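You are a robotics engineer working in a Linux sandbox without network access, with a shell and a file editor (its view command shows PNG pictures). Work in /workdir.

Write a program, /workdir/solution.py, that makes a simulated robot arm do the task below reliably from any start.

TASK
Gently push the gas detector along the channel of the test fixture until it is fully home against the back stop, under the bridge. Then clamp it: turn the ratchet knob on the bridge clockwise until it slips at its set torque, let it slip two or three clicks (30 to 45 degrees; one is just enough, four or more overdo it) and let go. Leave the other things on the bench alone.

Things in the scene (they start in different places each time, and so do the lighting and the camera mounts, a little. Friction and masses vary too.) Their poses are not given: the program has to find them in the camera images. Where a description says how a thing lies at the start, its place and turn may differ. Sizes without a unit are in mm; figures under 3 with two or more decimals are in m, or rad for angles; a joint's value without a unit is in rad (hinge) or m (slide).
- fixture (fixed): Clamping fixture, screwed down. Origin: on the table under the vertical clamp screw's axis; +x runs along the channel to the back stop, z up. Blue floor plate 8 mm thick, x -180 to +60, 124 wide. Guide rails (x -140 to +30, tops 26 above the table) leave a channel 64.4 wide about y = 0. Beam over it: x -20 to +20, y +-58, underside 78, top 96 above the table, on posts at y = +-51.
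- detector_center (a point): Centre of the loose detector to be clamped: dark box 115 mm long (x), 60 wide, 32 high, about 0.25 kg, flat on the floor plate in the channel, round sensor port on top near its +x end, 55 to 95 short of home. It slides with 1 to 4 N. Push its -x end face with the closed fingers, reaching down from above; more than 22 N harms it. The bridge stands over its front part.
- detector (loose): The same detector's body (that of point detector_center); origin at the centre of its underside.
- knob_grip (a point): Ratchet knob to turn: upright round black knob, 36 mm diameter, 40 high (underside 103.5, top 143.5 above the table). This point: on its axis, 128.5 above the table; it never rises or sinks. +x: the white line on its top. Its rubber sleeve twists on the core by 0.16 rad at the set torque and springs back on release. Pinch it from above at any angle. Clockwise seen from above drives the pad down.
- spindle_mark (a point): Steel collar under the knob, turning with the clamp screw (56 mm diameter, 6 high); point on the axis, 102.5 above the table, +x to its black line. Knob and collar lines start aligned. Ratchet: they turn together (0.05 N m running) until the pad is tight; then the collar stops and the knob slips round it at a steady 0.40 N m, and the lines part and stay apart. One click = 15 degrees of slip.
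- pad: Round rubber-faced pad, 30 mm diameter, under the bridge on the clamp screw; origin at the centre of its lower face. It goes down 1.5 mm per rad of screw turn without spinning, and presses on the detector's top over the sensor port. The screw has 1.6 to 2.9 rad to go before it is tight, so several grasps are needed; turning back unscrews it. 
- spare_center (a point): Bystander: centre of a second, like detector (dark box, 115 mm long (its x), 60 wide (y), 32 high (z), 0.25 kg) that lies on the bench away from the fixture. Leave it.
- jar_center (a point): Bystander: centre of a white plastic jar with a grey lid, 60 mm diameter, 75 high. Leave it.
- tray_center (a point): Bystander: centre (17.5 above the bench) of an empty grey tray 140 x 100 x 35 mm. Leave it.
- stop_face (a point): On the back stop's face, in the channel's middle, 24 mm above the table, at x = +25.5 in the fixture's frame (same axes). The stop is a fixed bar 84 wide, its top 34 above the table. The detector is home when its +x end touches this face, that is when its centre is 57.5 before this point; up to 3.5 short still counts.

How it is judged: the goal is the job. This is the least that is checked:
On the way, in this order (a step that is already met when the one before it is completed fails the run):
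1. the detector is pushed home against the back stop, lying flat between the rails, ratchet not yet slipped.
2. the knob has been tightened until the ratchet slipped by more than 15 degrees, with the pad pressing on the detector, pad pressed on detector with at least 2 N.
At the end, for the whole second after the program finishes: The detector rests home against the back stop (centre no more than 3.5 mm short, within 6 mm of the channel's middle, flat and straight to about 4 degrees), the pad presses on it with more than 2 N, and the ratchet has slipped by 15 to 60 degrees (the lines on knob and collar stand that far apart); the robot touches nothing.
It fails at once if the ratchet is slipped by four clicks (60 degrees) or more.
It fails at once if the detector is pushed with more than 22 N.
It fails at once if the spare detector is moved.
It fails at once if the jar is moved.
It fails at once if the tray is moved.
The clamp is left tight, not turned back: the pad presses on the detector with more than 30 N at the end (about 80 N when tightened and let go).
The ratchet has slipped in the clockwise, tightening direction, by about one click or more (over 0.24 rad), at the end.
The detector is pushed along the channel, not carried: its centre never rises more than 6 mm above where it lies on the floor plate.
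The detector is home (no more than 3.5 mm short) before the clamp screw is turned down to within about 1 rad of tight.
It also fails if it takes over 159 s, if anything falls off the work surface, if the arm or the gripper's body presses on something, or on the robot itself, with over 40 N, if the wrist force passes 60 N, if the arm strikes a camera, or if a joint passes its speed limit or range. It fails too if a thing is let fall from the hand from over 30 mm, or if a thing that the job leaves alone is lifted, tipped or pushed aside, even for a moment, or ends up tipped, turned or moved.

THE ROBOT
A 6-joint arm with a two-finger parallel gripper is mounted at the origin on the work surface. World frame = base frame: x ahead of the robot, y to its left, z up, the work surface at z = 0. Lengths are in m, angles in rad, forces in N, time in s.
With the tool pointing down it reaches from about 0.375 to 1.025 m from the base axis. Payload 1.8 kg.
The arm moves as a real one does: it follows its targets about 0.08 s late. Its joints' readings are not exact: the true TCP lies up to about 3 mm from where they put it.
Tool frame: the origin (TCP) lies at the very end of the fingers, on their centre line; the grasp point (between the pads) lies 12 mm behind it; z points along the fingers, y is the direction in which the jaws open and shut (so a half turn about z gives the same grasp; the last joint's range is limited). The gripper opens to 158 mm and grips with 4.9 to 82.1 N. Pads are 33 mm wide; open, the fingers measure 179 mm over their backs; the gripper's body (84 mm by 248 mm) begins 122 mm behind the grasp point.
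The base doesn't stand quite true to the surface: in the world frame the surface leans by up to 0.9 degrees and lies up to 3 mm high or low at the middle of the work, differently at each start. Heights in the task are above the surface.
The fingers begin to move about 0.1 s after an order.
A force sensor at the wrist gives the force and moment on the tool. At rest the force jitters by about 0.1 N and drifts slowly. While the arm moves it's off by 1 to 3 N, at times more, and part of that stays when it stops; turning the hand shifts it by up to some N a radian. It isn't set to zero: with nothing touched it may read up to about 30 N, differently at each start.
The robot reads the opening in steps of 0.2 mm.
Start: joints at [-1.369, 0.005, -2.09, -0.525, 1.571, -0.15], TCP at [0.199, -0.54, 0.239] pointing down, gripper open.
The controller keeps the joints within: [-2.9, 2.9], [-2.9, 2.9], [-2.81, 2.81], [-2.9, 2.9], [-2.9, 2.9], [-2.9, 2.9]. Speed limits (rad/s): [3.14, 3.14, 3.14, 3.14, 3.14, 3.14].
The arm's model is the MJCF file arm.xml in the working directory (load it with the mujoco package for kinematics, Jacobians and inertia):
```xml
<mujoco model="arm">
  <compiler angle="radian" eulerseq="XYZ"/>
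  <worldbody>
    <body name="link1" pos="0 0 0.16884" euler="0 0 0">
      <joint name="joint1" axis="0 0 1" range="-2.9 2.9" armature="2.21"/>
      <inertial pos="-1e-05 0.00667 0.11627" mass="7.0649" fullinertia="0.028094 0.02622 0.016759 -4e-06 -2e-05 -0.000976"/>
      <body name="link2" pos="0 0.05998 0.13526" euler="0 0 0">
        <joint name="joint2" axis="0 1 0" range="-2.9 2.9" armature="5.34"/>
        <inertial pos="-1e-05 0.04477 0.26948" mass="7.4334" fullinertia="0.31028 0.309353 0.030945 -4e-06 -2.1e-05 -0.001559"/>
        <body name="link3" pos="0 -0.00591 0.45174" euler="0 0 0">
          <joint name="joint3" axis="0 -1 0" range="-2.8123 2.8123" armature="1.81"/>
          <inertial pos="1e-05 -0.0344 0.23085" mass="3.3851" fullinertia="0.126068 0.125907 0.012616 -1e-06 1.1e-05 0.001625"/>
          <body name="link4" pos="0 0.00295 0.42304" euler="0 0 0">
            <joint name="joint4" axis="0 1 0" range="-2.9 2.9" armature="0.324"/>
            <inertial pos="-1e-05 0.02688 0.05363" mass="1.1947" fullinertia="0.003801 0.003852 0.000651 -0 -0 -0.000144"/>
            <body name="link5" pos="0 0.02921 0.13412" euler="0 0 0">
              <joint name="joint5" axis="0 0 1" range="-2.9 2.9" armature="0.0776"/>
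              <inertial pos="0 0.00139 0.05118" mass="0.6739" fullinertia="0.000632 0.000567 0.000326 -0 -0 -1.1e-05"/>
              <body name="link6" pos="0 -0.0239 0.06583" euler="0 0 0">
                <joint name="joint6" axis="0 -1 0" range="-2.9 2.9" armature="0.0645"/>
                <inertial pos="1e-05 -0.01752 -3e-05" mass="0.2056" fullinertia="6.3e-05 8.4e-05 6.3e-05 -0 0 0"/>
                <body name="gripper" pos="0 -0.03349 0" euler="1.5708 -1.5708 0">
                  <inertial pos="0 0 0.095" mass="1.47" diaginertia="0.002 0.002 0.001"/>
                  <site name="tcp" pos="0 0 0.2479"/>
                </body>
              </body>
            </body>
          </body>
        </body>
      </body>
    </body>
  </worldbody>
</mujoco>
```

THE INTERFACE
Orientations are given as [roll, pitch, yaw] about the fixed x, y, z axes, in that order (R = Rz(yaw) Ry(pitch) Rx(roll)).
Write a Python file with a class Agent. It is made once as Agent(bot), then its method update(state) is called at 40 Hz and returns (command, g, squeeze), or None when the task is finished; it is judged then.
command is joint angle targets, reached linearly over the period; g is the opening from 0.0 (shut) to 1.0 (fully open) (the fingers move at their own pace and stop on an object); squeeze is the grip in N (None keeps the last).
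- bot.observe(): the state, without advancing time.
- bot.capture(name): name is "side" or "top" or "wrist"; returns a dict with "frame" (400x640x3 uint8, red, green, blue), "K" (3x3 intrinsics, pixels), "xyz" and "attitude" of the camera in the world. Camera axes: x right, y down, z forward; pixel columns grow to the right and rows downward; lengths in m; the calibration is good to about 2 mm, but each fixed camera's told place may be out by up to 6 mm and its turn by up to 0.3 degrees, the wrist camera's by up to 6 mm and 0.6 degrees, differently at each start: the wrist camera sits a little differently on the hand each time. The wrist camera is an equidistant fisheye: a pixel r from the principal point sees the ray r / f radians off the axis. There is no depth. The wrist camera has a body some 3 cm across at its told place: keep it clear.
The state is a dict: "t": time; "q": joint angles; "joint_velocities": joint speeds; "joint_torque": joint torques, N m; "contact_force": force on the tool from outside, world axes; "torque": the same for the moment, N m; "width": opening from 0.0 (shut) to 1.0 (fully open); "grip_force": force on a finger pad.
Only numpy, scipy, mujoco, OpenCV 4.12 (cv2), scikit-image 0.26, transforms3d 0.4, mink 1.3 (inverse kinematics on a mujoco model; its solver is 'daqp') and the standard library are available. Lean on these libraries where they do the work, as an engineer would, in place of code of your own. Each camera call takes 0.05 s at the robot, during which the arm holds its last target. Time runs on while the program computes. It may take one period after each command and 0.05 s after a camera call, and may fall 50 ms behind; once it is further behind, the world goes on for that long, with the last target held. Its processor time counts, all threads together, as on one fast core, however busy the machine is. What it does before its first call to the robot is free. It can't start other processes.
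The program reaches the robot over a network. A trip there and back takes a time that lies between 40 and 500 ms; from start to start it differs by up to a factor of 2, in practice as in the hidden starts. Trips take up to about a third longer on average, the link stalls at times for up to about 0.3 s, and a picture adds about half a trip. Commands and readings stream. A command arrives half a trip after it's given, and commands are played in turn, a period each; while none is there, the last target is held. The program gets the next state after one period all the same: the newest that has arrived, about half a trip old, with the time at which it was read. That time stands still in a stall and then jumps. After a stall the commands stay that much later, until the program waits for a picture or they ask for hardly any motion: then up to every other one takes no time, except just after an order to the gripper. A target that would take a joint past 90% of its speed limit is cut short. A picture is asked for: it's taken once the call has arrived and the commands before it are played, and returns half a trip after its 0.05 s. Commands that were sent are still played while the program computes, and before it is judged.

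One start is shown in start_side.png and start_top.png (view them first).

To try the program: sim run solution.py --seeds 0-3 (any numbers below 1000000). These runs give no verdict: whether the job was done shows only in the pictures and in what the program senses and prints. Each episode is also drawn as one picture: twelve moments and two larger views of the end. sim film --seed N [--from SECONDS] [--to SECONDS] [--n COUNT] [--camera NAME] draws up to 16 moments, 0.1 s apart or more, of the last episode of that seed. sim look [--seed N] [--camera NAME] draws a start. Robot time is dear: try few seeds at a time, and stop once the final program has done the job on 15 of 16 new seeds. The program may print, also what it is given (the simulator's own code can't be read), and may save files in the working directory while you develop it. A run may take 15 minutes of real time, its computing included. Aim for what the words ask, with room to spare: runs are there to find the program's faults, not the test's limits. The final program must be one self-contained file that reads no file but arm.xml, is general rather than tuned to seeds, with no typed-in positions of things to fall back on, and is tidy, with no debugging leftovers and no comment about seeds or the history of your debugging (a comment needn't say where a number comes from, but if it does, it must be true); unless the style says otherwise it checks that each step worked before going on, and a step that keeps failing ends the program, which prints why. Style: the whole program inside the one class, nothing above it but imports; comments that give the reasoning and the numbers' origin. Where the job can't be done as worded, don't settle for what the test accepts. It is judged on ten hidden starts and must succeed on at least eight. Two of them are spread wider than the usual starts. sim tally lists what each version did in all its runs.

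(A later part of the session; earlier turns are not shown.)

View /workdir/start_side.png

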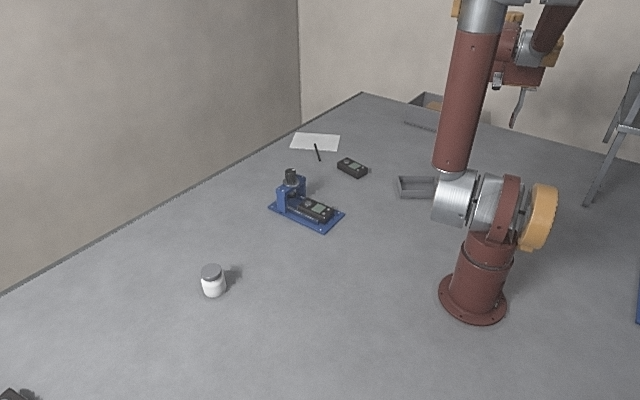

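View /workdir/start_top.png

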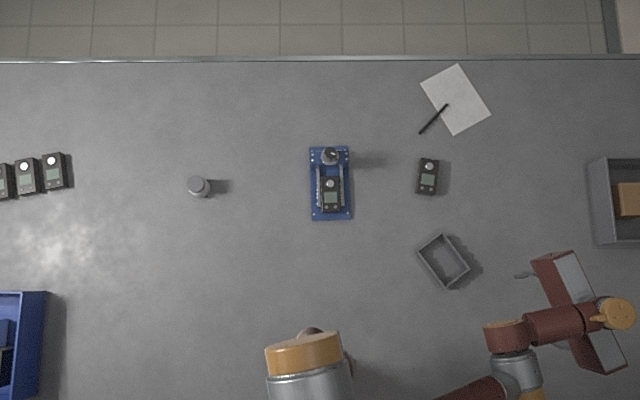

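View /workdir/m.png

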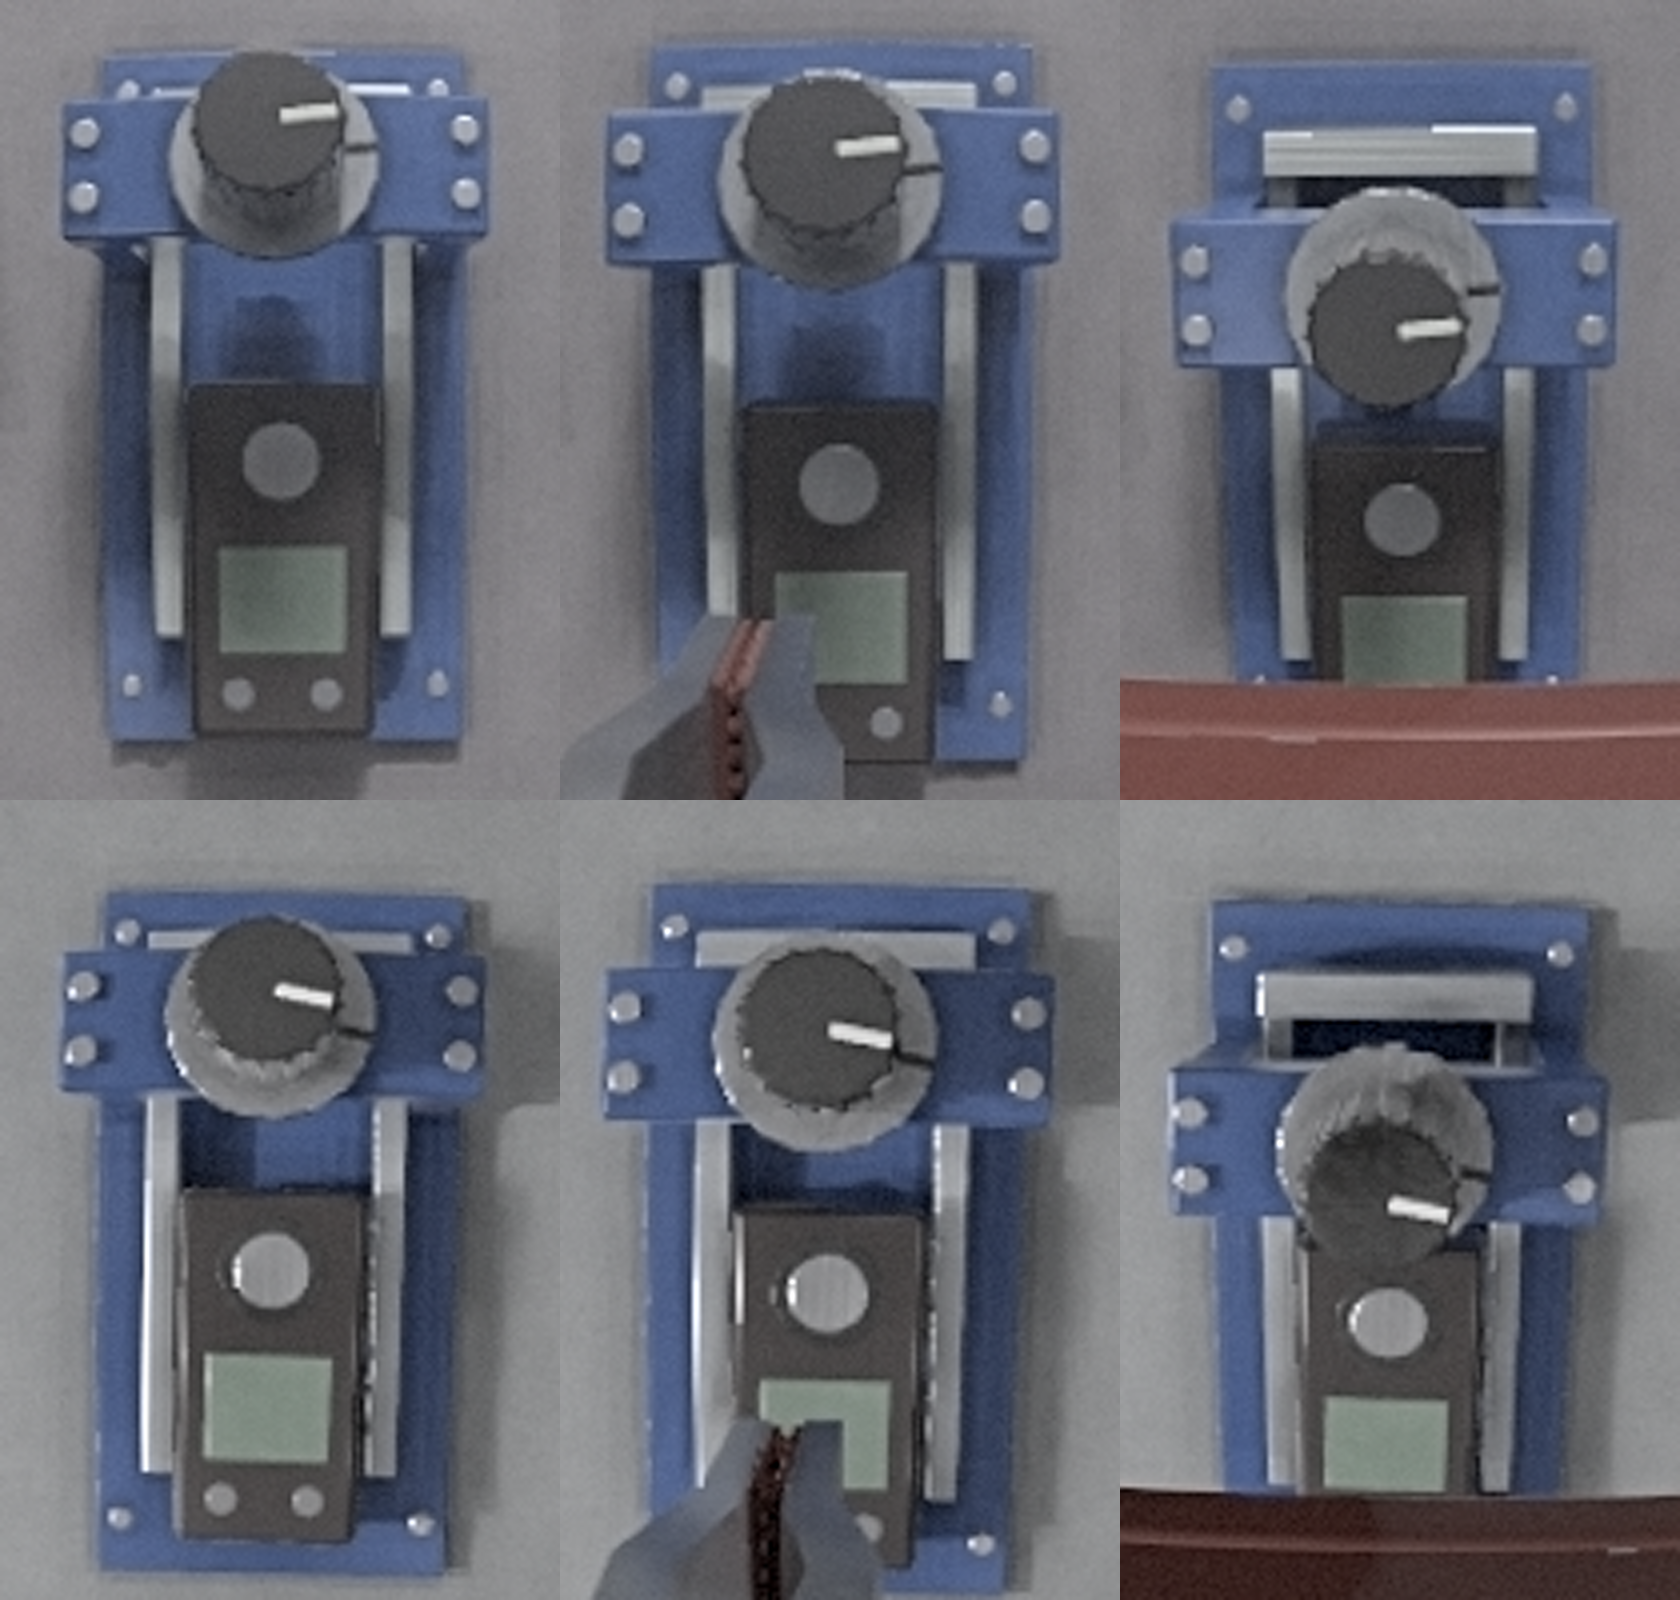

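```bash
cd /workdir; cat > chk.py <<'E'
import numpy as np,pickle,mujoco,transforms3d as t3
np.set_printoptions(precision=4,suppress=True,linewidth=150)
m=mujoco.MjModel.from_xml_path('arm.xml'); d=mujoco.MjData(m)
import matplotlib; matplotlib.use('Agg'); import matplotlib.pyplot as plt
fig,ax=plt.subplots(4,2,figsize=(16,12))
for j,k in enumerate((491,482)):
  sh,log,o,a=pickle.load(open(f'd/p1_{k}.pkl','rb'))
  for s in sh[1:-1]:
    d.qpos[:]=s['st']['q']; mujoco.mj_kinematics(m,d); p=d.site_xpos[0];R=d.site_xmat[0].reshape(3,3)
    print(R.T@(s['xyz']-p)*1000,np.degrees(t3.euler.mat2euler(R.T@t3.euler.euler2mat(*s['attitude']))))
  t=[l[0]['t'] for l in log]
  ax[0,j].plot(t,[l[0]['contact_force'] for l in log]);ax[1,j].plot(t,[l[0]['torque'] for l in log])
  ax[2,j].plot(t,[l[0]['q'] for l in log]);ax[2,j].plot(t,[l[1] for l in log],':'); ax[3,j].plot(t,[l[0]['width'] for l in log])
plt.savefig('m.png')
E
python chk.py
```

```text
Traceback (most recent call last):
  File "/workdir/chk.py", line 4, in <module>
    import matplotlib; matplotlib.use('Agg'); import matplotlib.pyplot as plt
    ^^^^^^^^^^^^^^^^^
ModuleNotFoundError: No module named 'matplotlib'
```

```bash
cd /workdir; cat > pl.py <<'E'
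import numpy as np,cv2
COL=[(0,0,220),(0,150,0),(220,0,0),(0,150,200),(180,0,180),(150,150,0)]
def panel(x,Y,title='',w=800,h=260):
    x=np.asarray(x,float);Y=np.asarray(Y,float).reshape(len(x),-1)
    im=np.full((h,w,3),255,np.uint8); lo,hi=Y.min(),Y.max()+1e-9
    fx=lambda v:55+(v-x.min())/(np.ptp(x)+1e-9)*(w-65); fy=lambda v:h-20-(v-lo)/(hi-lo)*(h-40)
    for v in np.linspace(lo,hi,6):
        cv2.line(im,(55,int(fy(v))),(w,int(fy(v))),(225,)*3); cv2.putText(im,'%.3g'%v,(0,int(fy(v))+4),0,0.38,(0,0,0))
    for v in np.linspace(x.min(),x.max(),11):
        cv2.line(im,(int(fx(v)),20),(int(fx(v)),h-20),(225,)*3); cv2.putText(im,'%.4g'%v,(int(fx(v))-18,h-5),0,0.38,(0,0,0))
    for i in range(Y.shape[1]): cv2.polylines(im,[np.c_[fx(x),fy(Y[:,i])].astype(np.int32)],False,COL[i%6],1,cv2.LINE_AA)
    cv2.putText(im,title,(60,14),0,0.5,(0,0,0)); return im
E
cat > chk.py <<'E'
import numpy as np,pickle,mujoco,transforms3d as t3,cv2
from pl import panel
np.set_printoptions(precision=3,suppress=True,linewidth=150)
m=mujoco.MjModel.from_xml_path('arm.xml'); d=mujoco.MjData(m)
cols=[]
for j,k in enumerate((491,482)):
  sh,log,o,a=pickle.load(open(f'd/p1_{k}.pkl','rb'))
  for s in sh[1:-1]:
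    d.qpos[:]=s['st']['q']; mujoco.mj_kinematics(m,d); p=d.site_xpos[0];R=d.site_xmat[0].reshape(3,3)
    print(R.T@(s['xyz']-p)*1000,np.degrees(t3.euler.mat2euler(R.T@t3.euler.euler2mat(*s['attitude']))))
  t=[l[0]['t'] for l in log]
  cols.append(np.vstack([panel(t,[l[0][n] for l in log],n) for n in ('contact_force','torque','q','width')]))
cv2.imwrite('m.png',np.hstack(cols))
E
python chk.py
```

View /workdir/m.png

```text
[  65.067   18.004 -226.904] [-11.019  -0.024  90.026]
[  65.31    17.731 -227.187] [-10.985  -0.02   90.001]
[  64.819   17.988 -226.404] [-11.05   -0.024  90.026]
[  65.048   18.035 -226.815] [-11.036  -0.026  90.022]
[  65.074   18.015 -226.883] [-11.019  -0.021  90.027]
[  65.059   18.012 -226.889] [-11.02   -0.024  90.031]
[  65.067   18.008 -226.915] [-11.018  -0.023  90.026]
[  65.033   17.994 -226.871] [-11.023  -0.024  90.023]
[  65.343   17.808 -227.208] [-10.985  -0.013  90.   ]
[  64.822   17.964 -226.391] [-11.046  -0.028  90.029]
[  65.245   18.115 -225.177] [-11.203  -0.055  90.027]
[  65.055   18.    -226.897] [-11.02   -0.023  90.026]
[  65.052   18.008 -226.893] [-11.021  -0.024  90.032]
[  65.049   17.999 -226.881] [-11.022  -0.024  90.026]
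```

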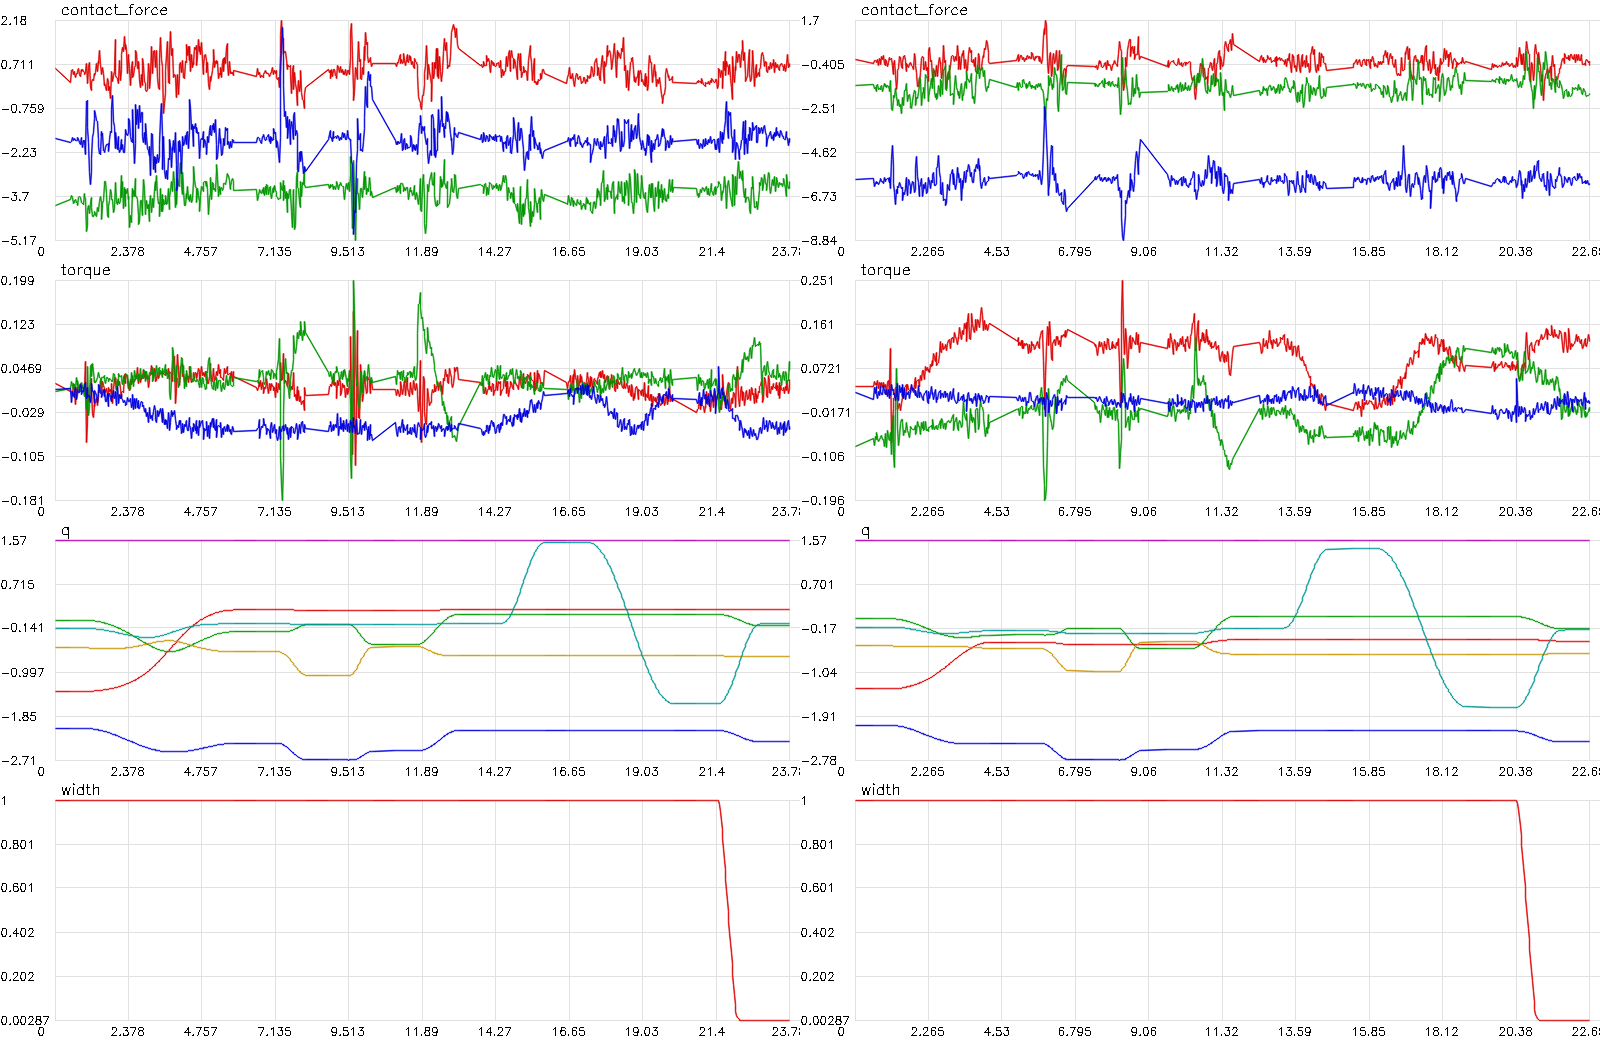

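```bash
cd /workdir; cat > solution.py <<'E'
import cv2
import mink
import mujoco
import numpy as np
from scipy.ndimage import gaussian_filter1d, map_coordinates
from scipy.optimize import least_squares
from scipy.spatial.transform import Rotation


class Agent:
    """Pushes the detector home, then tightens the ratchet knob until it has slipped 2.5 clicks.

    The job is one generator (run) that yields once per control period. Lengths are in m and
    angles in rad; "local" coordinates are those of the fixture's frame.
    """

    class Failure(Exception):
        """A step that could not be done; it ends the program."""

    RATE = 40

    # Sizes from the task's description.
    PLATE_X, PLATE_HALF, PLATE_TOP = (-0.180, 0.060), 0.062, 0.008
    BEAM_HALF_X, BEAM_HALF_Y, BEAM_Z = 0.020, 0.058, (0.078, 0.096)
    COLLAR_RADIUS, COLLAR_TOP = 0.028, 0.1025
    KNOB_RADIUS, KNOB_TOP = 0.018, 0.1435
    DETECTOR_LENGTH, DETECTOR_TOP = 0.115, 0.040
    HOME_REAR = 0.0255 - DETECTOR_LENGTH  # local x of the detector's pushed end when home
    FINGER_HALF, OPENING = 0.0165, 0.158
    SLEEVE_TWIST = 0.16

    def __init__(self, bot):
        self.bot = bot
        self.arm = mink.Configuration(mujoco.MjModel.from_xml_path("arm.xml"))
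        self.tcp_task = mink.FrameTask("tcp", "site", position_cost=1.0, orientation_cost=1.0)
        self.edges = self.blue_outline()
        self.fixture = np.zeros(6)  # origin in the world; roll, pitch, yaw
        self.mount = np.zeros(6)  # error of the wrist camera's told pose, in its own axes
        self.views = []

    # ---------------------------------------------------------------- geometry

    @staticmethod
    def rotation(roll_pitch_yaw):
        return Rotation.from_euler("xyz", roll_pitch_yaw).as_matrix()

    def to_world(self, local):
        return self.fixture[:3] + np.asarray(local) @ self.rotation(self.fixture[3:]).T

    def to_local(self, world):
        return (world - self.fixture[:3]) @ self.rotation(self.fixture[3:])

    def project(self, view, local):
        """Pixels (column, row) of local points in a picture of the equidistant fisheye."""
        told = (self.to_world(local) - view["xyz"]) @ self.rotation(view["attitude"])
        ray = (told - self.mount[:3]) @ self.rotation(self.mount[3:])
        off_axis = np.hypot(ray[..., :1], ray[..., 1:2]) + 1e-12
        scale = np.arctan2(off_axis, ray[..., 2:]) / off_axis
        return view["K"][:2, 2] + view["K"][0, 0] * scale * ray[..., :2]

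    @staticmethod
    def sample(image, pixels):
        return map_coordinates(image, [pixels[..., 1], pixels[..., 0]], order=1, mode="nearest")

    # ---------------------------------------------------------------- vision

    def find_plate(self):
        """Rough fixture pose from the top camera: the blue patch of the floor plate's size."""
        view = self.bot.capture("top")
        hsv = cv2.cvtColor(view["frame"], cv2.COLOR_RGB2HSV)
        size = np.array([np.ptp(self.PLATE_X), 2 * self.PLATE_HALF])
        patches = []
        # Glare pales the plate and tinted light colours the bench, so several saturations are tried.
        for saturation in (60, 90, 120):
            mask = cv2.inRange(hsv, (98, saturation, 25), (128, 255, 255))
            mask = cv2.morphologyEx(mask, cv2.MORPH_CLOSE, np.ones((7, 7)))
            for contour in cv2.findContours(mask, cv2.RETR_EXTERNAL, cv2.CHAIN_APPROX_SIMPLE)[0]:
                rays = np.c_[contour[:, 0], np.ones(len(contour))] @ np.linalg.inv(view["K"]).T
                rays = rays @ self.rotation(view["attitude"]).T
                points = view["xyz"] + rays * (self.PLATE_TOP - view["xyz"][2]) / rays[:, 2:]
                centre, sides, degrees = cv2.minAreaRect(points[:, :2].astype(np.float32))
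                yaw = np.radians(degrees + (90 if sides[0] < sides[1] else 0))
                misfit = np.abs(sorted(sides, reverse=True) - size).sum()
                if 0.3 < np.hypot(*centre) < 1.05:
                    patches.append((misfit, centre, yaw))
        if not patches or min(patches)[0] > 0.05:
            return False
        _, centre, yaw = min(patches)
        self.place_plate(centre, self.outward(yaw, centre))
        return True

    def place_plate(self, centre, yaw):
        origin = centre - np.mean(self.PLATE_X) * np.array([np.cos(yaw), np.sin(yaw)])
        self.fixture = np.array([*origin, 0.0, 0.0, 0.0, yaw])

    @staticmethod
    def outward(yaw, place):
        """Of yaw and its half turn, the one that points away from the robot's base."""
        bearing = np.arctan2(place[1], place[0])
        return bearing + (yaw - bearing + np.pi / 2) % np.pi - np.pi / 2

    def blue_outline(self):
        """Points where blue paint ends. Rows: x, y, bottom z, top z of the part's upright face,
        the face's outward normal (x, y), and +1 if the part is the blue side, -1 if not."""
        rows = []
        for side, end_x in zip((-1, 1), self.PLATE_X):
            for x in np.linspace(*self.PLATE_X, 48)[1:-1]:
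                rows.append((x, side * self.PLATE_HALF, 0, self.PLATE_TOP, 0, side, 1))
            for y in np.linspace(-self.PLATE_HALF, self.PLATE_HALF, 40)[1:-1]:
                rows.append((end_x, y, 0, self.PLATE_TOP, side, 0, 1))
            for x in np.linspace(-self.BEAM_HALF_X, self.BEAM_HALF_X, 22)[1:-1]:
                rows.append((x, side * self.BEAM_HALF_Y, *self.BEAM_Z, 0, side, 1))
        for angle in np.linspace(0, 2 * np.pi, 72, endpoint=False):
            normal = np.array([np.cos(angle), np.sin(angle)])
            rows.append((*self.COLLAR_RADIUS * normal, self.BEAM_Z[1], self.COLLAR_TOP, *normal, -1))
        return np.array(rows)

    def visible_outline(self, view):
        """The outline's local points seen in a view, their pixels, and unit pixel steps away from blue."""
        eye = self.to_local(view["xyz"])
        place, normal = self.edges[:, :2], self.edges[:, 4:6]
        # A face turned to the camera ends at its bottom edge, any other at its top edge.
        facing = ((eye[:2] - place) * normal).sum(1) > 0
        points = np.c_[place, np.where(facing, self.edges[:, 2], self.edges[:, 3])]

        def sight_line(z):
            return place + (eye[:2] - place) * (z - points[:, 2:]) / (eye[2] - points[:, 2:])

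        margin = 0.004
        hidden = np.linalg.norm(sight_line(self.KNOB_TOP), axis=1) < self.KNOB_RADIUS + margin
        for z in (self.PLATE_TOP + 0.02, 0.05, *self.BEAM_Z):
            in_bridge = np.abs(sight_line(z)) < (self.BEAM_HALF_X + margin, self.BEAM_HALF_Y + margin)
            hidden |= in_bridge.all(1) & (points[:, 2] <= self.PLATE_TOP)
        away = np.c_[normal * self.edges[:, 6:], np.zeros(len(normal))][~hidden]
        pixels = self.project(view, points[~hidden])
        steps = self.project(view, points[~hidden] + 0.001 * away) - pixels
        return points[~hidden], pixels, steps / np.linalg.norm(steps, axis=1, keepdims=True)

    def best_shift(self, view):
        """Score and pixel shift that best lay the outline on the picture, within 30 pixels."""
        _, pixels, steps = self.visible_outline(view)
        span = np.arange(-30, 31, 2)
        shifts = np.stack(np.meshgrid(span, span), -1).reshape(-1, 1, 2)
        paint = np.clip(view["blue"], 0, 30)
        score = (self.sample(paint, pixels - 3 * steps + shifts)
                 - self.sample(paint, pixels + 3 * steps + shifts)).mean(1)
        return score.max(), shifts[score.argmax(), 0]

    def match_outline(self, view, shift, reach):
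        """Finds the blue's true end within `reach` pixels across each outline point."""
        points, pixels, steps = self.visible_outline(view)
        pixels = pixels + shift
        pitch, flank = 0.25, 10  # pixels between samples; samples from an edge to its flanks
        offsets = np.arange(-reach - pitch * flank, reach + pitch * (flank + 0.5), pitch)
        profiles = self.sample(view["blue"], pixels[:, None] + offsets[:, None] * steps[:, None])
        slope = gaussian_filter1d(profiles, 3, axis=1, order=1)
        at = flank + slope[:, flank:-flank].argmin(1)
        inside, outside = (profiles[np.arange(len(at)), at + k] for k in (-flank, flank))
        good = (inside - outside > 12) & (outside < 0.5 * inside) & (np.abs(offsets[at]) < reach)
        return points[good], (pixels + offsets[at, None] * steps)[good], steps[good]

    def fit_fixture(self):
        """Fits the fixture's pose and the camera's mounting error to all wrist views together.

        Views with the hand turned tell the two apart: the mounting error turns with the hand.
        Returns whether the outline was really found in every view.
        """
        def residuals(values, matches):
            self.fixture, self.mount = values[:6], values[6:]
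            gaps = [((self.project(view, points) - found) * steps).sum(1)
                    for view, (points, found, steps) in zip(self.views, matches)]
            # Priors at about half the task's bounds on the bench's height and lean and on the mount.
            # The factor 3 allows for neighbouring edge points sharing their errors.
            priors = np.r_[values[2] / 0.003, values[3:5] / 0.008, values[6:9] / 0.003, values[9:] / 0.005]
            return np.concatenate([*(1.4 * np.arcsinh(gap / 0.7) for gap in gaps), 3 * priors])

        for reach in (6, 3, 2):
            matches = [self.match_outline(view, view.pop("shift", 0), reach) for view in self.views]
            fit = least_squares(residuals, np.r_[self.fixture, self.mount], args=(matches,),
                                x_scale=0.003, ftol=1e-4)
            self.fixture, self.mount = fit.x[:6], fit.x[6:]
        return min(len(points) for points, _, _ in matches) > 60 and np.median(np.abs(fit.fun)) < 1.2

    def add_view(self, view):
        frame = view["frame"].astype(np.float32)
        # Blue minus the other colours is zero on greys however bright, so shadows make no edges in it.
        view["blue"] = frame[..., 2] - frame[..., :2].mean(2)
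        view["grey"] = frame.mean(2)
        if not self.views:
            # The top camera leaves open at which end of the plate the bridge stands.
            centre, yaw = self.to_world([np.mean(self.PLATE_X), 0, 0])[:2], self.fixture[5]
            scores = []
            for turn in (0, np.pi):
                self.place_plate(centre, yaw + turn)
                scores.append(self.best_shift(view)[0])
            self.place_plate(centre, yaw + np.pi * np.argmax(scores))
        view["shift"] = self.best_shift(view)[1]
        before = self.fixture, self.mount
        self.views.append(view)
        if self.fit_fixture():
            return True
        self.views.pop()
        self.fixture, self.mount = before
        return False

    def detector_end(self, view, sign, low, high):
        """Local x, between low and high, of the detector's front (sign +1) or rear (-1) top edge
        against the blue floor of the channel; None if there is no such edge."""
        pitch, flank = 0.00025, 16
        xs = np.arange(low, high, pitch)
        x, y = np.meshgrid(xs, np.linspace(-0.024, 0.024, 33))
        pixels = self.project(view, np.stack([x, y, np.full_like(x, self.DETECTOR_TOP)], -1))
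        # Relative blueness, because the floor beside the detector may lie in deep shade.
        tint = np.median(self.sample(view["blue"], pixels) / (self.sample(view["grey"], pixels) + 20), 0)
        at = flank + (sign * gaussian_filter1d(tint, 4, order=1))[flank:-flank].argmax()
        floor, box = tint[at + sign * flank], tint[at - sign * flank]
        return xs[at] if floor - box > 0.12 and box < 0.5 * floor else None

    def line_angle(self, view, z, radii, sign):
        """Local direction of the white (sign +1) or black (-1) radial line at height z, and its contrast."""
        angles = np.radians(np.arange(360))
        radius, angle = np.meshgrid(np.linspace(*radii, 9), angles)
        local = np.stack([radius * np.cos(angle), radius * np.sin(angle), np.full_like(angle, z)], -1)
        ring = sign * self.sample(view["grey"], self.project(view, local)).mean(1)
        ring = gaussian_filter1d(ring, 2, mode="wrap")
        # A line stands out from both its sides; the edge of a shadow or a glint from one only.
        gap = int(np.degrees(0.0035 / np.mean(radii)))
        contrast = ring - np.maximum(np.roll(ring, gap), np.roll(ring, -gap))
        return angles[contrast.argmax()], contrast.max()
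E
cat > tv.py <<'E'
import numpy as np,pickle,cv2,time
from solution import Agent
np.set_printoptions(precision=2,suppress=True,linewidth=150)
class B: 
    def capture(s,n): return s.v
rows=[]
for k in (491,482):
  sh,log,o,a=pickle.load(open(f'd/p1_{k}.pkl','rb'))
  b=B();b.v=sh[0];A=Agent(b);print(A.find_plate(),A.fixture*1000)
  for i in (1,5,6,7,4):
    t=time.time(); ok=A.add_view(sh[i]); print(i,ok,A.fixture*1000,A.mount*1000,'%.2f'%(time.time()-t))
  r=[]
  for i in (1,5,6,7):
    v=sh[i]; im=cv2.resize(v['frame'][...,::-1],None,fx=3,fy=3,interpolation=cv2.INTER_CUBIC)
    P,F,S=A.match_outline(v,0,2); g=((A.project(v,P)-F)*S).sum(1); print(len(P),g.mean(),g.std(),[ (round(z,3),round(g[P[:,2]==z].mean(),2)) for z in np.unique(P[:,2]).tolist()])
    for p in A.visible_outline(v)[1]: cv2.circle(im,tuple(np.round(p*3+1).astype(int)),1,(0,0,255),-1)
    for p in F: cv2.circle(im,tuple(np.round(p*3+1).astype(int)),1,(0,255,0),-1)
    c=(A.project(v,np.array([-0.06,0,0.02]))*3).astype(int); r.append(cv2.getRectSubPix(im,(640 if i in(5,6) else 400,640),tuple(c.astype(float))))
    print(' front',A.detector_end(v,1,-0.1,-0.018),'rear',A.detector_end(v,-1,-0.2,-0.12),A.line_angle(v,A.KNOB_TOP,(0.007,0.015),1),A.line_angle(v,A.COLLAR_TOP,(0.0225,0.0265),-1))
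  rows.append(np.hstack(r))
cv2.imwrite('m.png',np.vstack(rows))
E
python tv.py
```

View /workdir/m.png

```text
True [549.53 213.55   0.     0.     0.   272.19]
1 True [555.39 208.51  -0.79   0.94  12.81 271.85] [-0.    0.15 -0.78  5.16  0.34  0.06] 0.15
5 True [558.36 204.54  -1.11  -1.16  16.31 273.41] [ 3.58 -2.27 -1.58  3.42  2.98  0.24] 0.13
6 True [558.18 204.26  -1.12   0.42  16.29 273.8 ] [ 4.19 -3.34 -1.77  1.07  2.35 -0.04] 0.20
7 True [558.2  204.26  -1.11   0.2   17.05 273.85] [ 4.12 -3.06 -1.71  1.73  2.5  -0.14] 0.19
4 True [558.18 204.28  -1.07   0.5   16.69 274.09] [ 4.09 -3.12 -1.68  1.58  2.6  -0.17] 0.18
194 -0.10695876288659802 0.3569494583624889 [(0.008, np.float64(0.0)), (0.096, np.float64(-0.28)), (0.102, np.float64(-0.12))]
 front -0.05624999999999997 rear None (np.float64(4.869468613064179), np.float32(111.766815)) (np.float64(4.799655442984406), np.float32(58.10927))
173 -0.004335260115607457 0.31745236368247576 [(0.008, np.float64(0.07)), (0.096, np.float64(-0.13)), (0.102, np.float64(-0.21))]
 front -0.055249999999999966 rear None (np.float64(4.799655442984406), np.float32(128.76932)) (np.float64(4.799655442984406), np.float32(60.05201))
174 0.05603448275861982 0.3402261231929347 [(0.0, np.float64(0.15)), (0.008, np.float64(0.11)), (0.096, np.float64(-0.11)), (0.102, np.float64(-0.19))]
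 front -0.05849999999999997 rear None (np.float64(4.799655442984406), np.float32(132.2582)) (np.float64(4.886921905584122), np.float32(4.682663))
195 -0.04358974358974434 0.36780350927263733 [(0.008, np.float64(0.02)), (0.096, np.float64(-0.19)), (0.102, np.float64(0.07))]
 front -0.05874999999999997 rear None (np.float64(4.852015320544236), np.float32(116.68928)) (np.float64(4.817108735504349), np.float32(57.39116))
True [ 540.31 -135.03    0.      0.      0.   -249.52]
1 True [ 528.72 -135.46   -2.58    2.6     2.62 -248.84] [-0.    0.49 -2.53  1.38  0.93  0.18] 0.37
5 True [ 534.02 -133.92   -2.61    4.03    3.71 -247.65] [-1.61 -3.9  -3.42  2.13 -1.38 -0.87] 0.13
6 True [ 533.48 -133.58   -2.52    6.7     5.05 -242.46] [-1.29 -4.83 -3.49 -0.89 -0.47 -6.4 ] 0.44
7 True [ 533.51 -133.58   -2.57    6.77    5.5  -242.43] [-1.29 -4.81 -3.54 -0.88 -0.49 -6.29] 0.20
4 True [ 533.48 -133.54   -2.5     6.79    5.22 -241.38] [-1.14 -5.   -3.6  -1.27 -0.66 -7.37] 0.23
220 -0.0011363636363634808 0.31935457573255616 [(0.008, np.float64(0.08)), (0.096, np.float64(-0.2)), (0.102, np.float64(0.09))]
 front -0.04549999999999996 rear -0.16024999999999998 (np.float64(4.520402762665314), np.float32(146.28748)) (np.float64(4.520402762665314), np.float32(47.050617))
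173 -0.023121387283237625 0.29354829885767947 [(0.008, np.float64(-0.0)), (0.096, np.float64(-0.07)), (0.102, np.float64(-0.15))]
 front -0.04574999999999996 rear -0.15824999999999997 (np.float64(4.50294947014537), np.float32(151.32584)) (np.float64(4.520402762665314), np.float32(35.1227))
179 -0.06005586592178776 0.40366269619323614 [(0.0, np.float64(0.05)), (0.008, np.float64(-0.04)), (0.096, np.float64(-0.3)), (0.102, np.float64(0.08))]
 front -0.041749999999999954 rear -0.15699999999999997 (np.float64(4.4505895925855405), np.float32(127.39995)) (np.float64(2.897246558310587), np.float32(12.075729))
201 -0.0087064676616918 0.3245529928718126 [(0.008, np.float64(0.06)), (0.096, np.float64(-0.17)), (0.102, np.float64(0.0))]
 front -0.04624999999999996 rear None (np.float64(4.537856055185257), np.float32(143.64536)) (np.float64(4.520402762665314), np.float32(49.804203))
```

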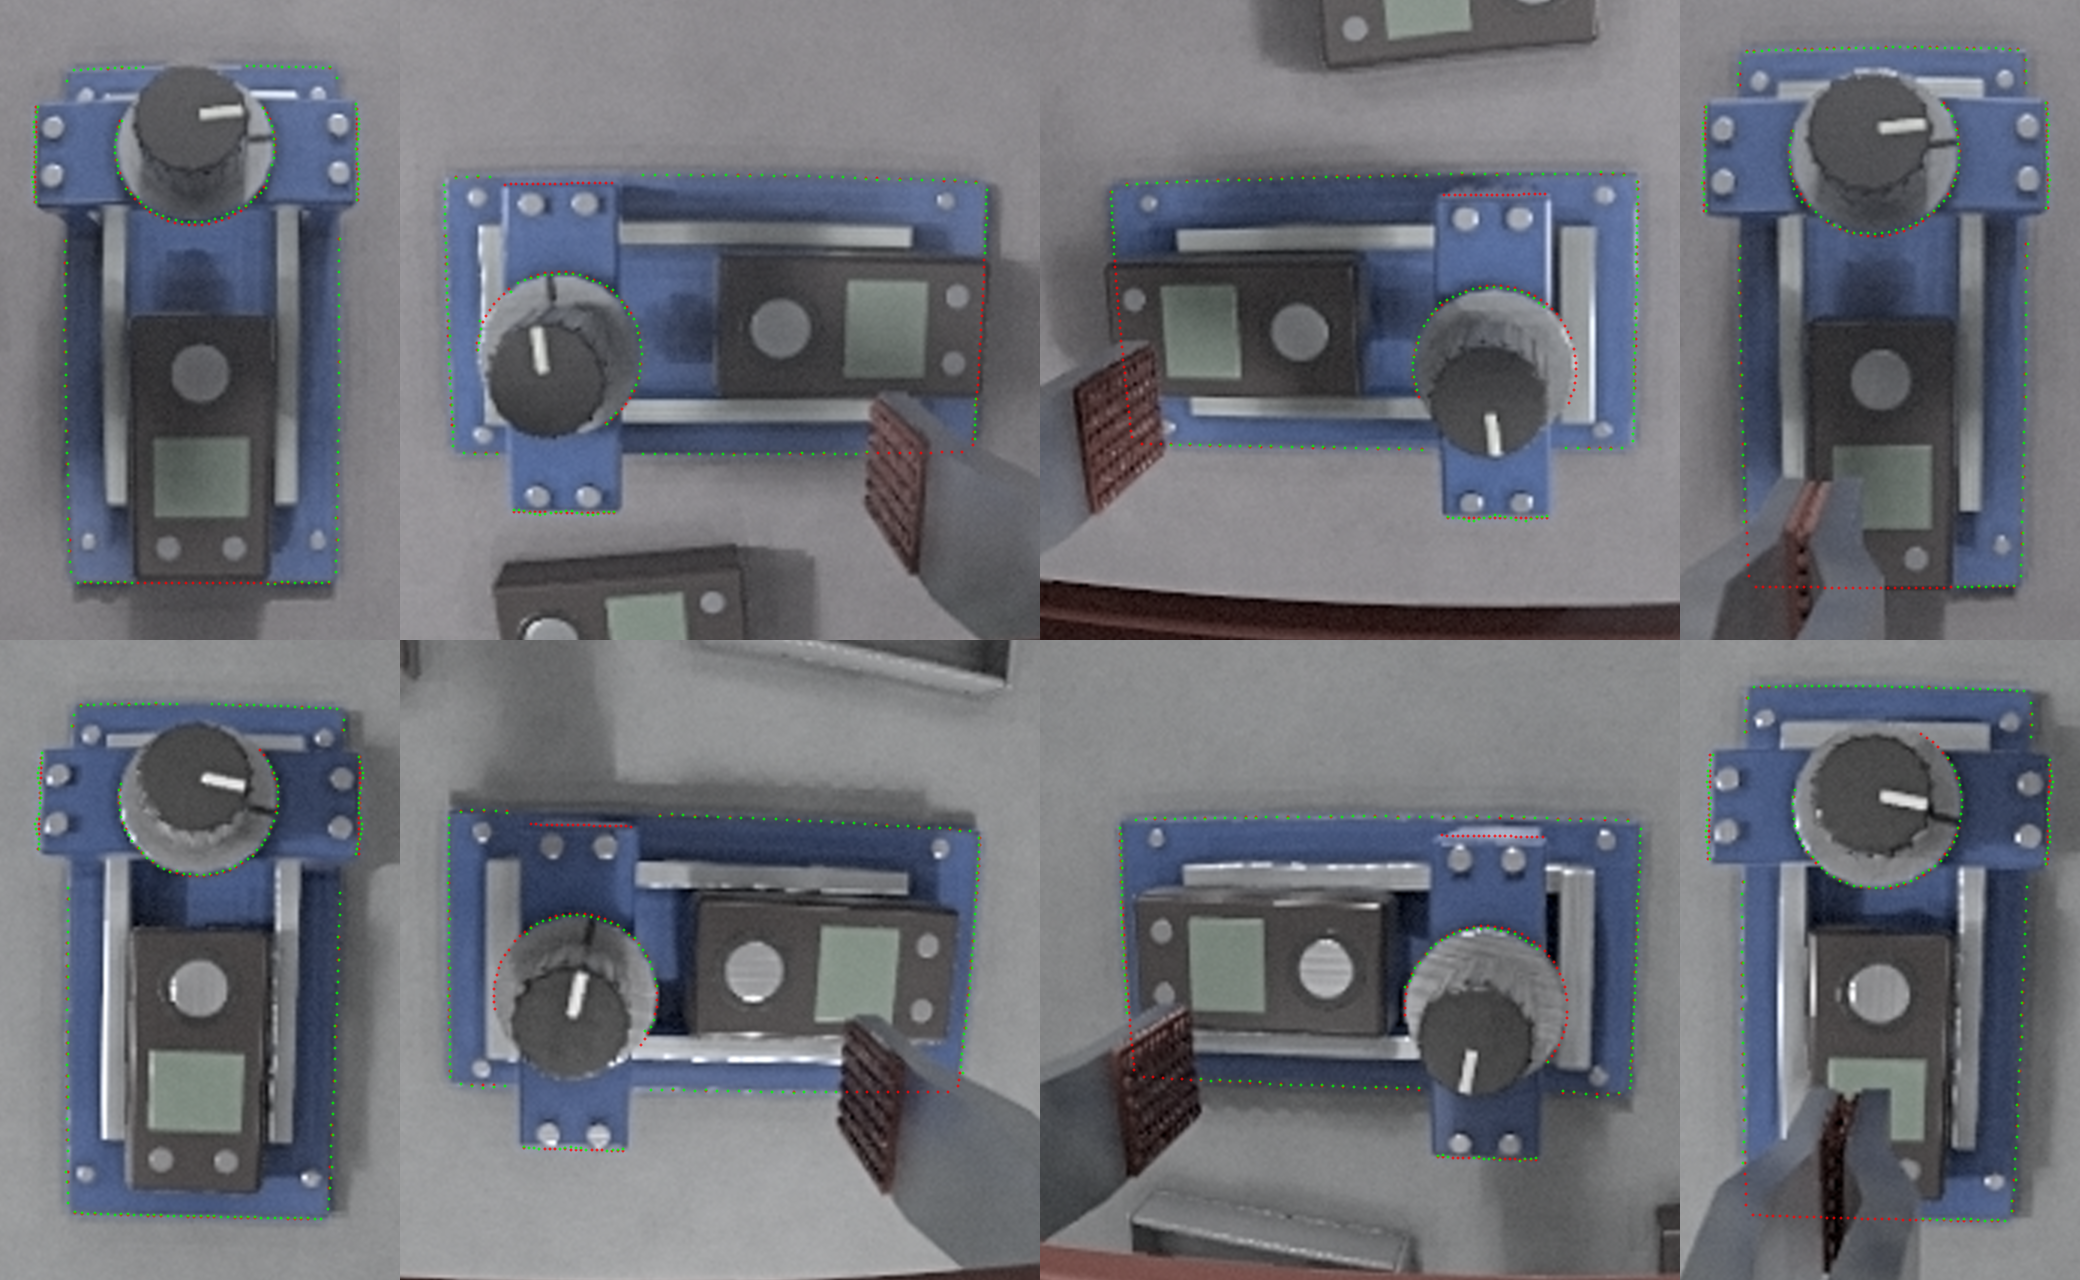

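```bash
cd /workdir; python - <<'E'
s=open('solution.py').read()
s=s.replace('''import cv2
''','''from collections import deque

import cv2
''',1)
s=s.replace('''    SLEEVE_TWIST = 0.16
''','''    SLEEVE_TWIST, SET_TORQUE = 0.16, 0.40
    SLIP_GOAL = np.radians(37.5)  # the middle of two to three clicks

    CLEAR_Z = 0.180  # fingertips pass 36 mm over the knob, the tallest thing on the bench
    PUSH_Z = 0.022  # 14 mm over the floor plate, 18 mm down the detector's end face
    PINCH_Z = 0.1175  # grasp point at the knob's, fingertips 15 mm over the collar
''')
s=s.replace('''        self.views = []

''','''        self.views = []
        self.state = bot.observe()
        self.wrenches = deque(maxlen=20)  # the newest readings: force and moment
        self.q = np.array(self.state["q"])
        self.pose = self.measured_pose()  # commanded: TCP, tilt about world x and y, yaw
        self.opening, self.squeeze = 1.0, 20.0
        self.steps = self.run()

    def update(self, state):
        # In a stall the same reading comes again; it must not count twice in an average.
        if state["t"] > self.state["t"] or not self.wrenches:
            self.wrenches.append(np.r_[state["contact_force"], state["torque"]])
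        self.state = state
        try:
            next(self.steps)
        except StopIteration:
            return None
        return self.q, self.opening, self.squeeze

    # ---------------------------------------------------------------- the job

    def run(self):
        try:
            rear = yield from self.survey()
            yield from self.push_home(rear)
            yield from self.clamp()
        except self.Failure as failure:
            print(f"Stopped: {failure}")
            yield from self.withdraw()

    def survey(self):
        """Locates the fixture; returns the local x of the detector's rear end."""
        if not any(self.find_plate() for _ in range(3)):
            raise self.Failure("the top camera shows no blue floor plate")
        # The camera stands behind the detector's front edge, so that it sees that edge and not the face.
        view = yield from self.look(-0.075)
        # Two views half a turn apart about the knob's axis cancel the camera's mounting error there.
        for turn in (-np.pi / 2, np.pi / 2):
            yield from self.move(self.hand_pose([0, 0, self.CLEAR_Z], turn))
            yield from self.photograph()
        for attempt in range(3):
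            if attempt:
                view = yield from self.look(-0.075 - 0.015 * attempt)
            front = self.detector_end(view, 1, -0.110, -0.012)
            if front is not None:
                return front - self.DETECTOR_LENGTH
        raise self.Failure("no detector is seen in the channel")

    def push_home(self, rear):
        for _ in range(3):
            felt_stop = yield from self.push(rear)
            view = yield from self.look(self.HOME_REAR + 0.010)
            rear = self.detector_end(view, -1, -0.170, -0.075)
            if rear is None:
                raise self.Failure("the detector's rear end is not seen after the push")
            short = self.HOME_REAR - rear
            print(f"Pushed: stop felt: {felt_stop}; seen {1000 * short:.1f} mm short of home")
            if felt_stop and short < 0.003:
                return
        raise self.Failure("the detector does not go home")

    def push(self, rear):
        """One push from behind `rear` with shut fingers; returns whether it met the back stop."""
        start = rear - self.FINGER_HALF - 0.012
        home = self.HOME_REAR - self.FINGER_HALF
        self.opening, self.squeeze = 0.0, 20.0
        yield from self.move(self.hand_pose([start, 0, self.CLEAR_Z]))
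        yield from self.descend(self.hand_pose([start, 0, self.PUSH_Z]), self.DETECTOR_TOP + 0.012)
        zero = yield from self.rest_wrench()
        along = self.rotation(self.fixture[3:])[:, 0]

        def force():
            return -(self.wrench(3) - zero)[:3] @ along

        felt_stop = False
        blocked = yield from self.creep(self.hand_pose([home - 0.008, 0, self.PUSH_Z]), 0.010, 0.008,
                                        lambda: force() > 9)
        if not blocked:
            sliding = -(self.wrench(20) - zero)[:3] @ along
            felt_stop = yield from self.creep(self.hand_pose([home + 0.005, 0, self.PUSH_Z]), 0.0008, 0.0012,
                                              lambda: force() > max(sliding, 2) + 4)
        back = self.to_local(self.measured_pose()[:3])[0] - 0.008
        yield from self.move(self.hand_pose([back, 0, self.PUSH_Z]), speed=0.03)
        yield from self.move(self.hand_pose([back, 0, self.CLEAR_Z]))
        return felt_stop

    def clamp(self):
        slip = 0.0
        for _ in range(4):
            zero = yield from self.pinch_knob()
            yield from self.turn_knob(self.SLIP_GOAL - slip, zero)
            yield from self.withdraw()
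            slip = yield from self.read_slip()
            print(f"Turned: the lines stand {np.degrees(slip):.0f} degrees apart")
            if slip > np.radians(27):
                return
        raise self.Failure("the ratchet does not slip by two clicks")

    def pinch_knob(self):
        """Grips the knob with the wrist wound back; returns the wrench read just before the grip."""
        above = self.hand_pose([0, 0, self.CLEAR_Z])
        above[5] = self.q[0] + 2.2
        self.opening, self.squeeze = (2 * self.KNOB_RADIUS + 0.024) / self.OPENING, 10.0
        yield from self.move(above)
        pinch = np.r_[self.to_world([0, 0, self.PINCH_Z]), above[3:]]
        yield from self.descend(pinch, self.KNOB_TOP + 0.012)
        zero = yield from self.rest_wrench()
        self.opening = 0.0
        for self.squeeze, seconds in ((10.0, 1.5), (25.0, 0.5), (45.0, 1.5)):
            for _ in range(int(seconds * self.RATE)):
                yield from self.comply(zero)
        width = self.state["width"] * self.OPENING
        if abs(width - 2 * self.KNOB_RADIUS) > 0.005:
            raise self.Failure(f"the fingers closed to {1000 * width:.0f} mm, not on the knob")
        return zero

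    def turn_knob(self, slip, zero):
        """Turns clockwise until the ratchet has slipped by `slip`, or the wrist's range ends."""
        level = 0.25
        end, tight = 2.8, False
        while self.q[5] < end:
            wrist = self.state["q"][5]
            if not tight and (self.wrench(3) - zero)[5] > level:
                tight = True
                end = min(end, wrist + self.SLEEVE_TWIST * (1 - level / self.SET_TORQUE) + slip)
            if self.q[5] - wrist < 0.35:
                self.pose[5] -= 0.3 / self.RATE
            yield from self.comply(zero)
        yield from self.settle()

    def comply(self, zero):
        """One period of giving way to the knob's force, which centres the hand on the knob's axis."""
        force = (self.wrench(3) - zero)[:3]
        if np.linalg.norm(force) > 40:
            raise self.Failure("the knob pushes the hand aside too hard")
        self.pose[:3] += 0.00002 * force / self.RATE
        yield from self.command(self.pose)

    def read_slip(self):
        """The angle by which the knob's line stands clockwise of the collar's."""
        for turn in (0, 0.8, -0.8):
            view = yield from self.look(0, turn)
            knob, white = self.line_angle(view, self.KNOB_TOP, (0.007, 0.015), 1)
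            collar, black = self.line_angle(view, self.COLLAR_TOP, (0.0225, 0.0265), -1)
            if min(white, black) > 15:
                return (collar - knob + np.pi) % (2 * np.pi) - np.pi
        raise self.Failure("the lines on the knob and collar cannot be read")

    def withdraw(self):
        """Lets go of the knob, if it is held, and rises clear of everything."""
        if self.opening == 0 and self.state["width"] > 0.1:
            self.opening = self.state["width"] + 0.024 / self.OPENING
            yield from self.wait_for(lambda: self.state["width"] > self.opening - 0.02, 3.0)
        yield from self.move(np.r_[self.pose[:2], max(self.pose[2], self.CLEAR_Z), self.pose[3:]])
        yield from self.settle()

    def look(self, x, turn=0.0):
        """Photographs the fixture with the wrist camera straight above the local point (x, 0)."""
        pose = self.hand_pose([x, 0, self.CLEAR_Z], turn)
        # The camera's told place is 65 mm ahead of the fingers and 18 mm to their right.
        pose[:3] -= self.rotation([0, 0, pose[5]]) @ [0.065, -0.018, 0]
        self.opening = 1.0
        yield from self.move(pose)
        return (yield from self.photograph())

    def photograph(self):
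        for _ in range(3):
            yield from self.settle()
            view = self.bot.capture("wrist")
            if self.add_view(view):
                return view
        raise self.Failure("the wrist camera's picture does not fit the fixture")

    # ---------------------------------------------------------------- motion

    def hand_pose(self, local, turn=0.0):
        """Pose with the TCP at a local point, square to the fixture, camera side away from the base."""
        up = self.rotation(self.fixture[3:])[:, 2]
        yaw = self.outward(self.fixture[5], self.fixture[:2]) + turn
        return np.r_[self.to_world(local), -up[1], up[0], yaw]

    def measured_pose(self):
        self.arm.update(np.array(self.state["q"]))
        tcp = self.arm.get_transform_frame_to_world("tcp", "site").as_matrix()
        return np.r_[tcp[:3, 3], -tcp[1, 2] * -1, -tcp[0, 2], np.arctan2(tcp[1, 0], tcp[0, 0])]

    def command(self, pose):
        """Sends one period's joint targets for a pose."""
        self.pose = pose
        # Inside 0.375 from the base the elbow cannot fold enough for an upright hand. Leaning the
        # hand outwards (the wrist's pitch joint is 0.281 above the TCP) keeps the wrist that far out.
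        radius = np.hypot(*pose[:2])
        lean = np.arcsin(max(0.375 - radius, 0) / 0.281) * np.array([-pose[1], pose[0]]) / radius
        attitude = Rotation.from_rotvec([*(pose[3:5] + lean), 0]).as_matrix() @ self.rotation([np.pi, 0, pose[5]])
        self.tcp_task.set_target(mink.SE3.from_rotation_and_translation(mink.SO3.from_matrix(attitude), pose[:3]))
        self.arm.update(self.q)
        for _ in range(2):
            self.arm.integrate_inplace(mink.solve_ik(self.arm, [self.tcp_task], 1.0, "daqp", 1e-9), 1.0)
        self.q = self.arm.q
        yield

    def move(self, goal, speed=0.25):
        """A straight move in free space that starts and ends smoothly; `speed` is its peak."""
        start = self.pose
        travel = max(np.linalg.norm(goal[:3] - start[:3]) / speed, abs(goal[5] - start[5]) / 1.6)
        periods = int(self.RATE * (0.3 + np.pi / 2 * travel))
        for share in (1 - np.cos(np.linspace(0, np.pi, periods + 1)[1:])) / 2:
            yield from self.command(start + share * (goal - start))

    def creep(self, goal, speed, lead, touched):
        """A slow straight move that ends early, returning True, as soon as touched() holds.

        Commands already sent cannot be recalled, so the target never gets more than `lead` ahead
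        of the newest reading: that bounds the overshoot however slow the link is.
        """
        start = self.pose
        length = np.linalg.norm(goal[:3] - start[:3])
        direction = (goal[:3] - start[:3]) / length
        sent, waited = 0.0, 0
        while waited < 1.5 * self.RATE:
            if touched():
                return True
            reached = (self.measured_pose()[:3] - start[:3]) @ direction
            if reached > length - 0.0005 and sent >= length:
                break
            if sent < length and sent - reached < lead:
                sent, waited = min(sent + speed / self.RATE, length), 0
            else:
                waited += 1
            yield from self.command(start + (goal - start) * sent / length)
        return False

    def descend(self, goal, free_height):
        """Goes down to a pose: quickly to `free_height`, then slowly, feeling for an obstacle."""
        yield from self.move(np.r_[goal[:2], self.fixture[2] + free_height, goal[3:]], speed=0.15)
        zero = yield from self.rest_wrench()
        if (yield from self.creep(goal, 0.015, 0.008, lambda: (self.wrench(3) - zero)[2] > 8)):
            raise self.Failure("the fingers met an obstacle on the way down")

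    def wait_for(self, condition, seconds):
        for _ in range(int(seconds * self.RATE)):
            if condition():
                return
            yield

    def settle(self):
        """Waits until the readings show the arm at its target, then 0.3 s for it to stop swaying."""
        yield from self.wait_for(lambda: np.abs(self.state["q"] - self.q).max() < 0.002, 2.0)
        yield from self.wait_for(lambda: False, 0.3)

    def wrench(self, count):
        return np.mean(list(self.wrenches)[-count:], axis=0)

    def rest_wrench(self):
        """The sensor's reading at rest with nothing touched, to serve as its zero."""
        yield from self.settle()
        yield from self.wait_for(lambda: False, 0.3)
        return self.wrench(12)

''',1)
open('solution.py','w').write(s)
E
cat > wrap.txt <<'E'


import pickle as _pk
class Agent(Agent):
    def __init__(s,bot):
        s.log=[]; s.shots=[]
        class P:
            observe=staticmethod(bot.observe)
            @staticmethod
            def capture(n):
                v=bot.capture(n); s.shots.append(dict(v,name=n,n=len(s.log))); return v
        super().__init__(P)
    def update(s,st):
        r=super().update(st)
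        g=s.steps; names=[]
        while g is not None and g.gi_frame is not None: names.append(g.__name__); g=g.gi_yieldfrom
        s.log.append(dict(st,cmd=s.q.copy(),pose=s.pose.copy(),fix=s.fixture.copy(),mount=s.mount.copy(),ph='/'.join(names)))
        if r is None:
            f='d/r_%d_%d.pkl'%(s.fixture[0]*1000,s.fixture[1]*1000); print(f,np.round(s.fixture*1000,1),np.round(s.mount*1000,1)); _pk.dump((s.log,s.shots),open(f,'wb'))
        return r
E
cat solution.py wrap.txt > dev.py; sim run dev.py --seeds 2
```

```text
seed 2: ran (77.45 s, 0.25 s of it while the program computed)
  peaks (forces smoothed over 0.04 s; joint_speed as a share of its limit): {'wrist_N': 11.78, 'joint_speed': 0.46}
  printed:
    Pushed: stop felt: True; seen -1.8 mm short of home
    Turned: the lines stand 29 degrees apart
    d/r_533_-133.pkl [ 533.6 -133.6   -2.5    6.3    6.  -241.5] [-1.4 -4.8 -3.8 -1.  -0.2 -7.1]
seed 2 drawn, picture: /workdir/pics/film_4_2.png
1 run
```

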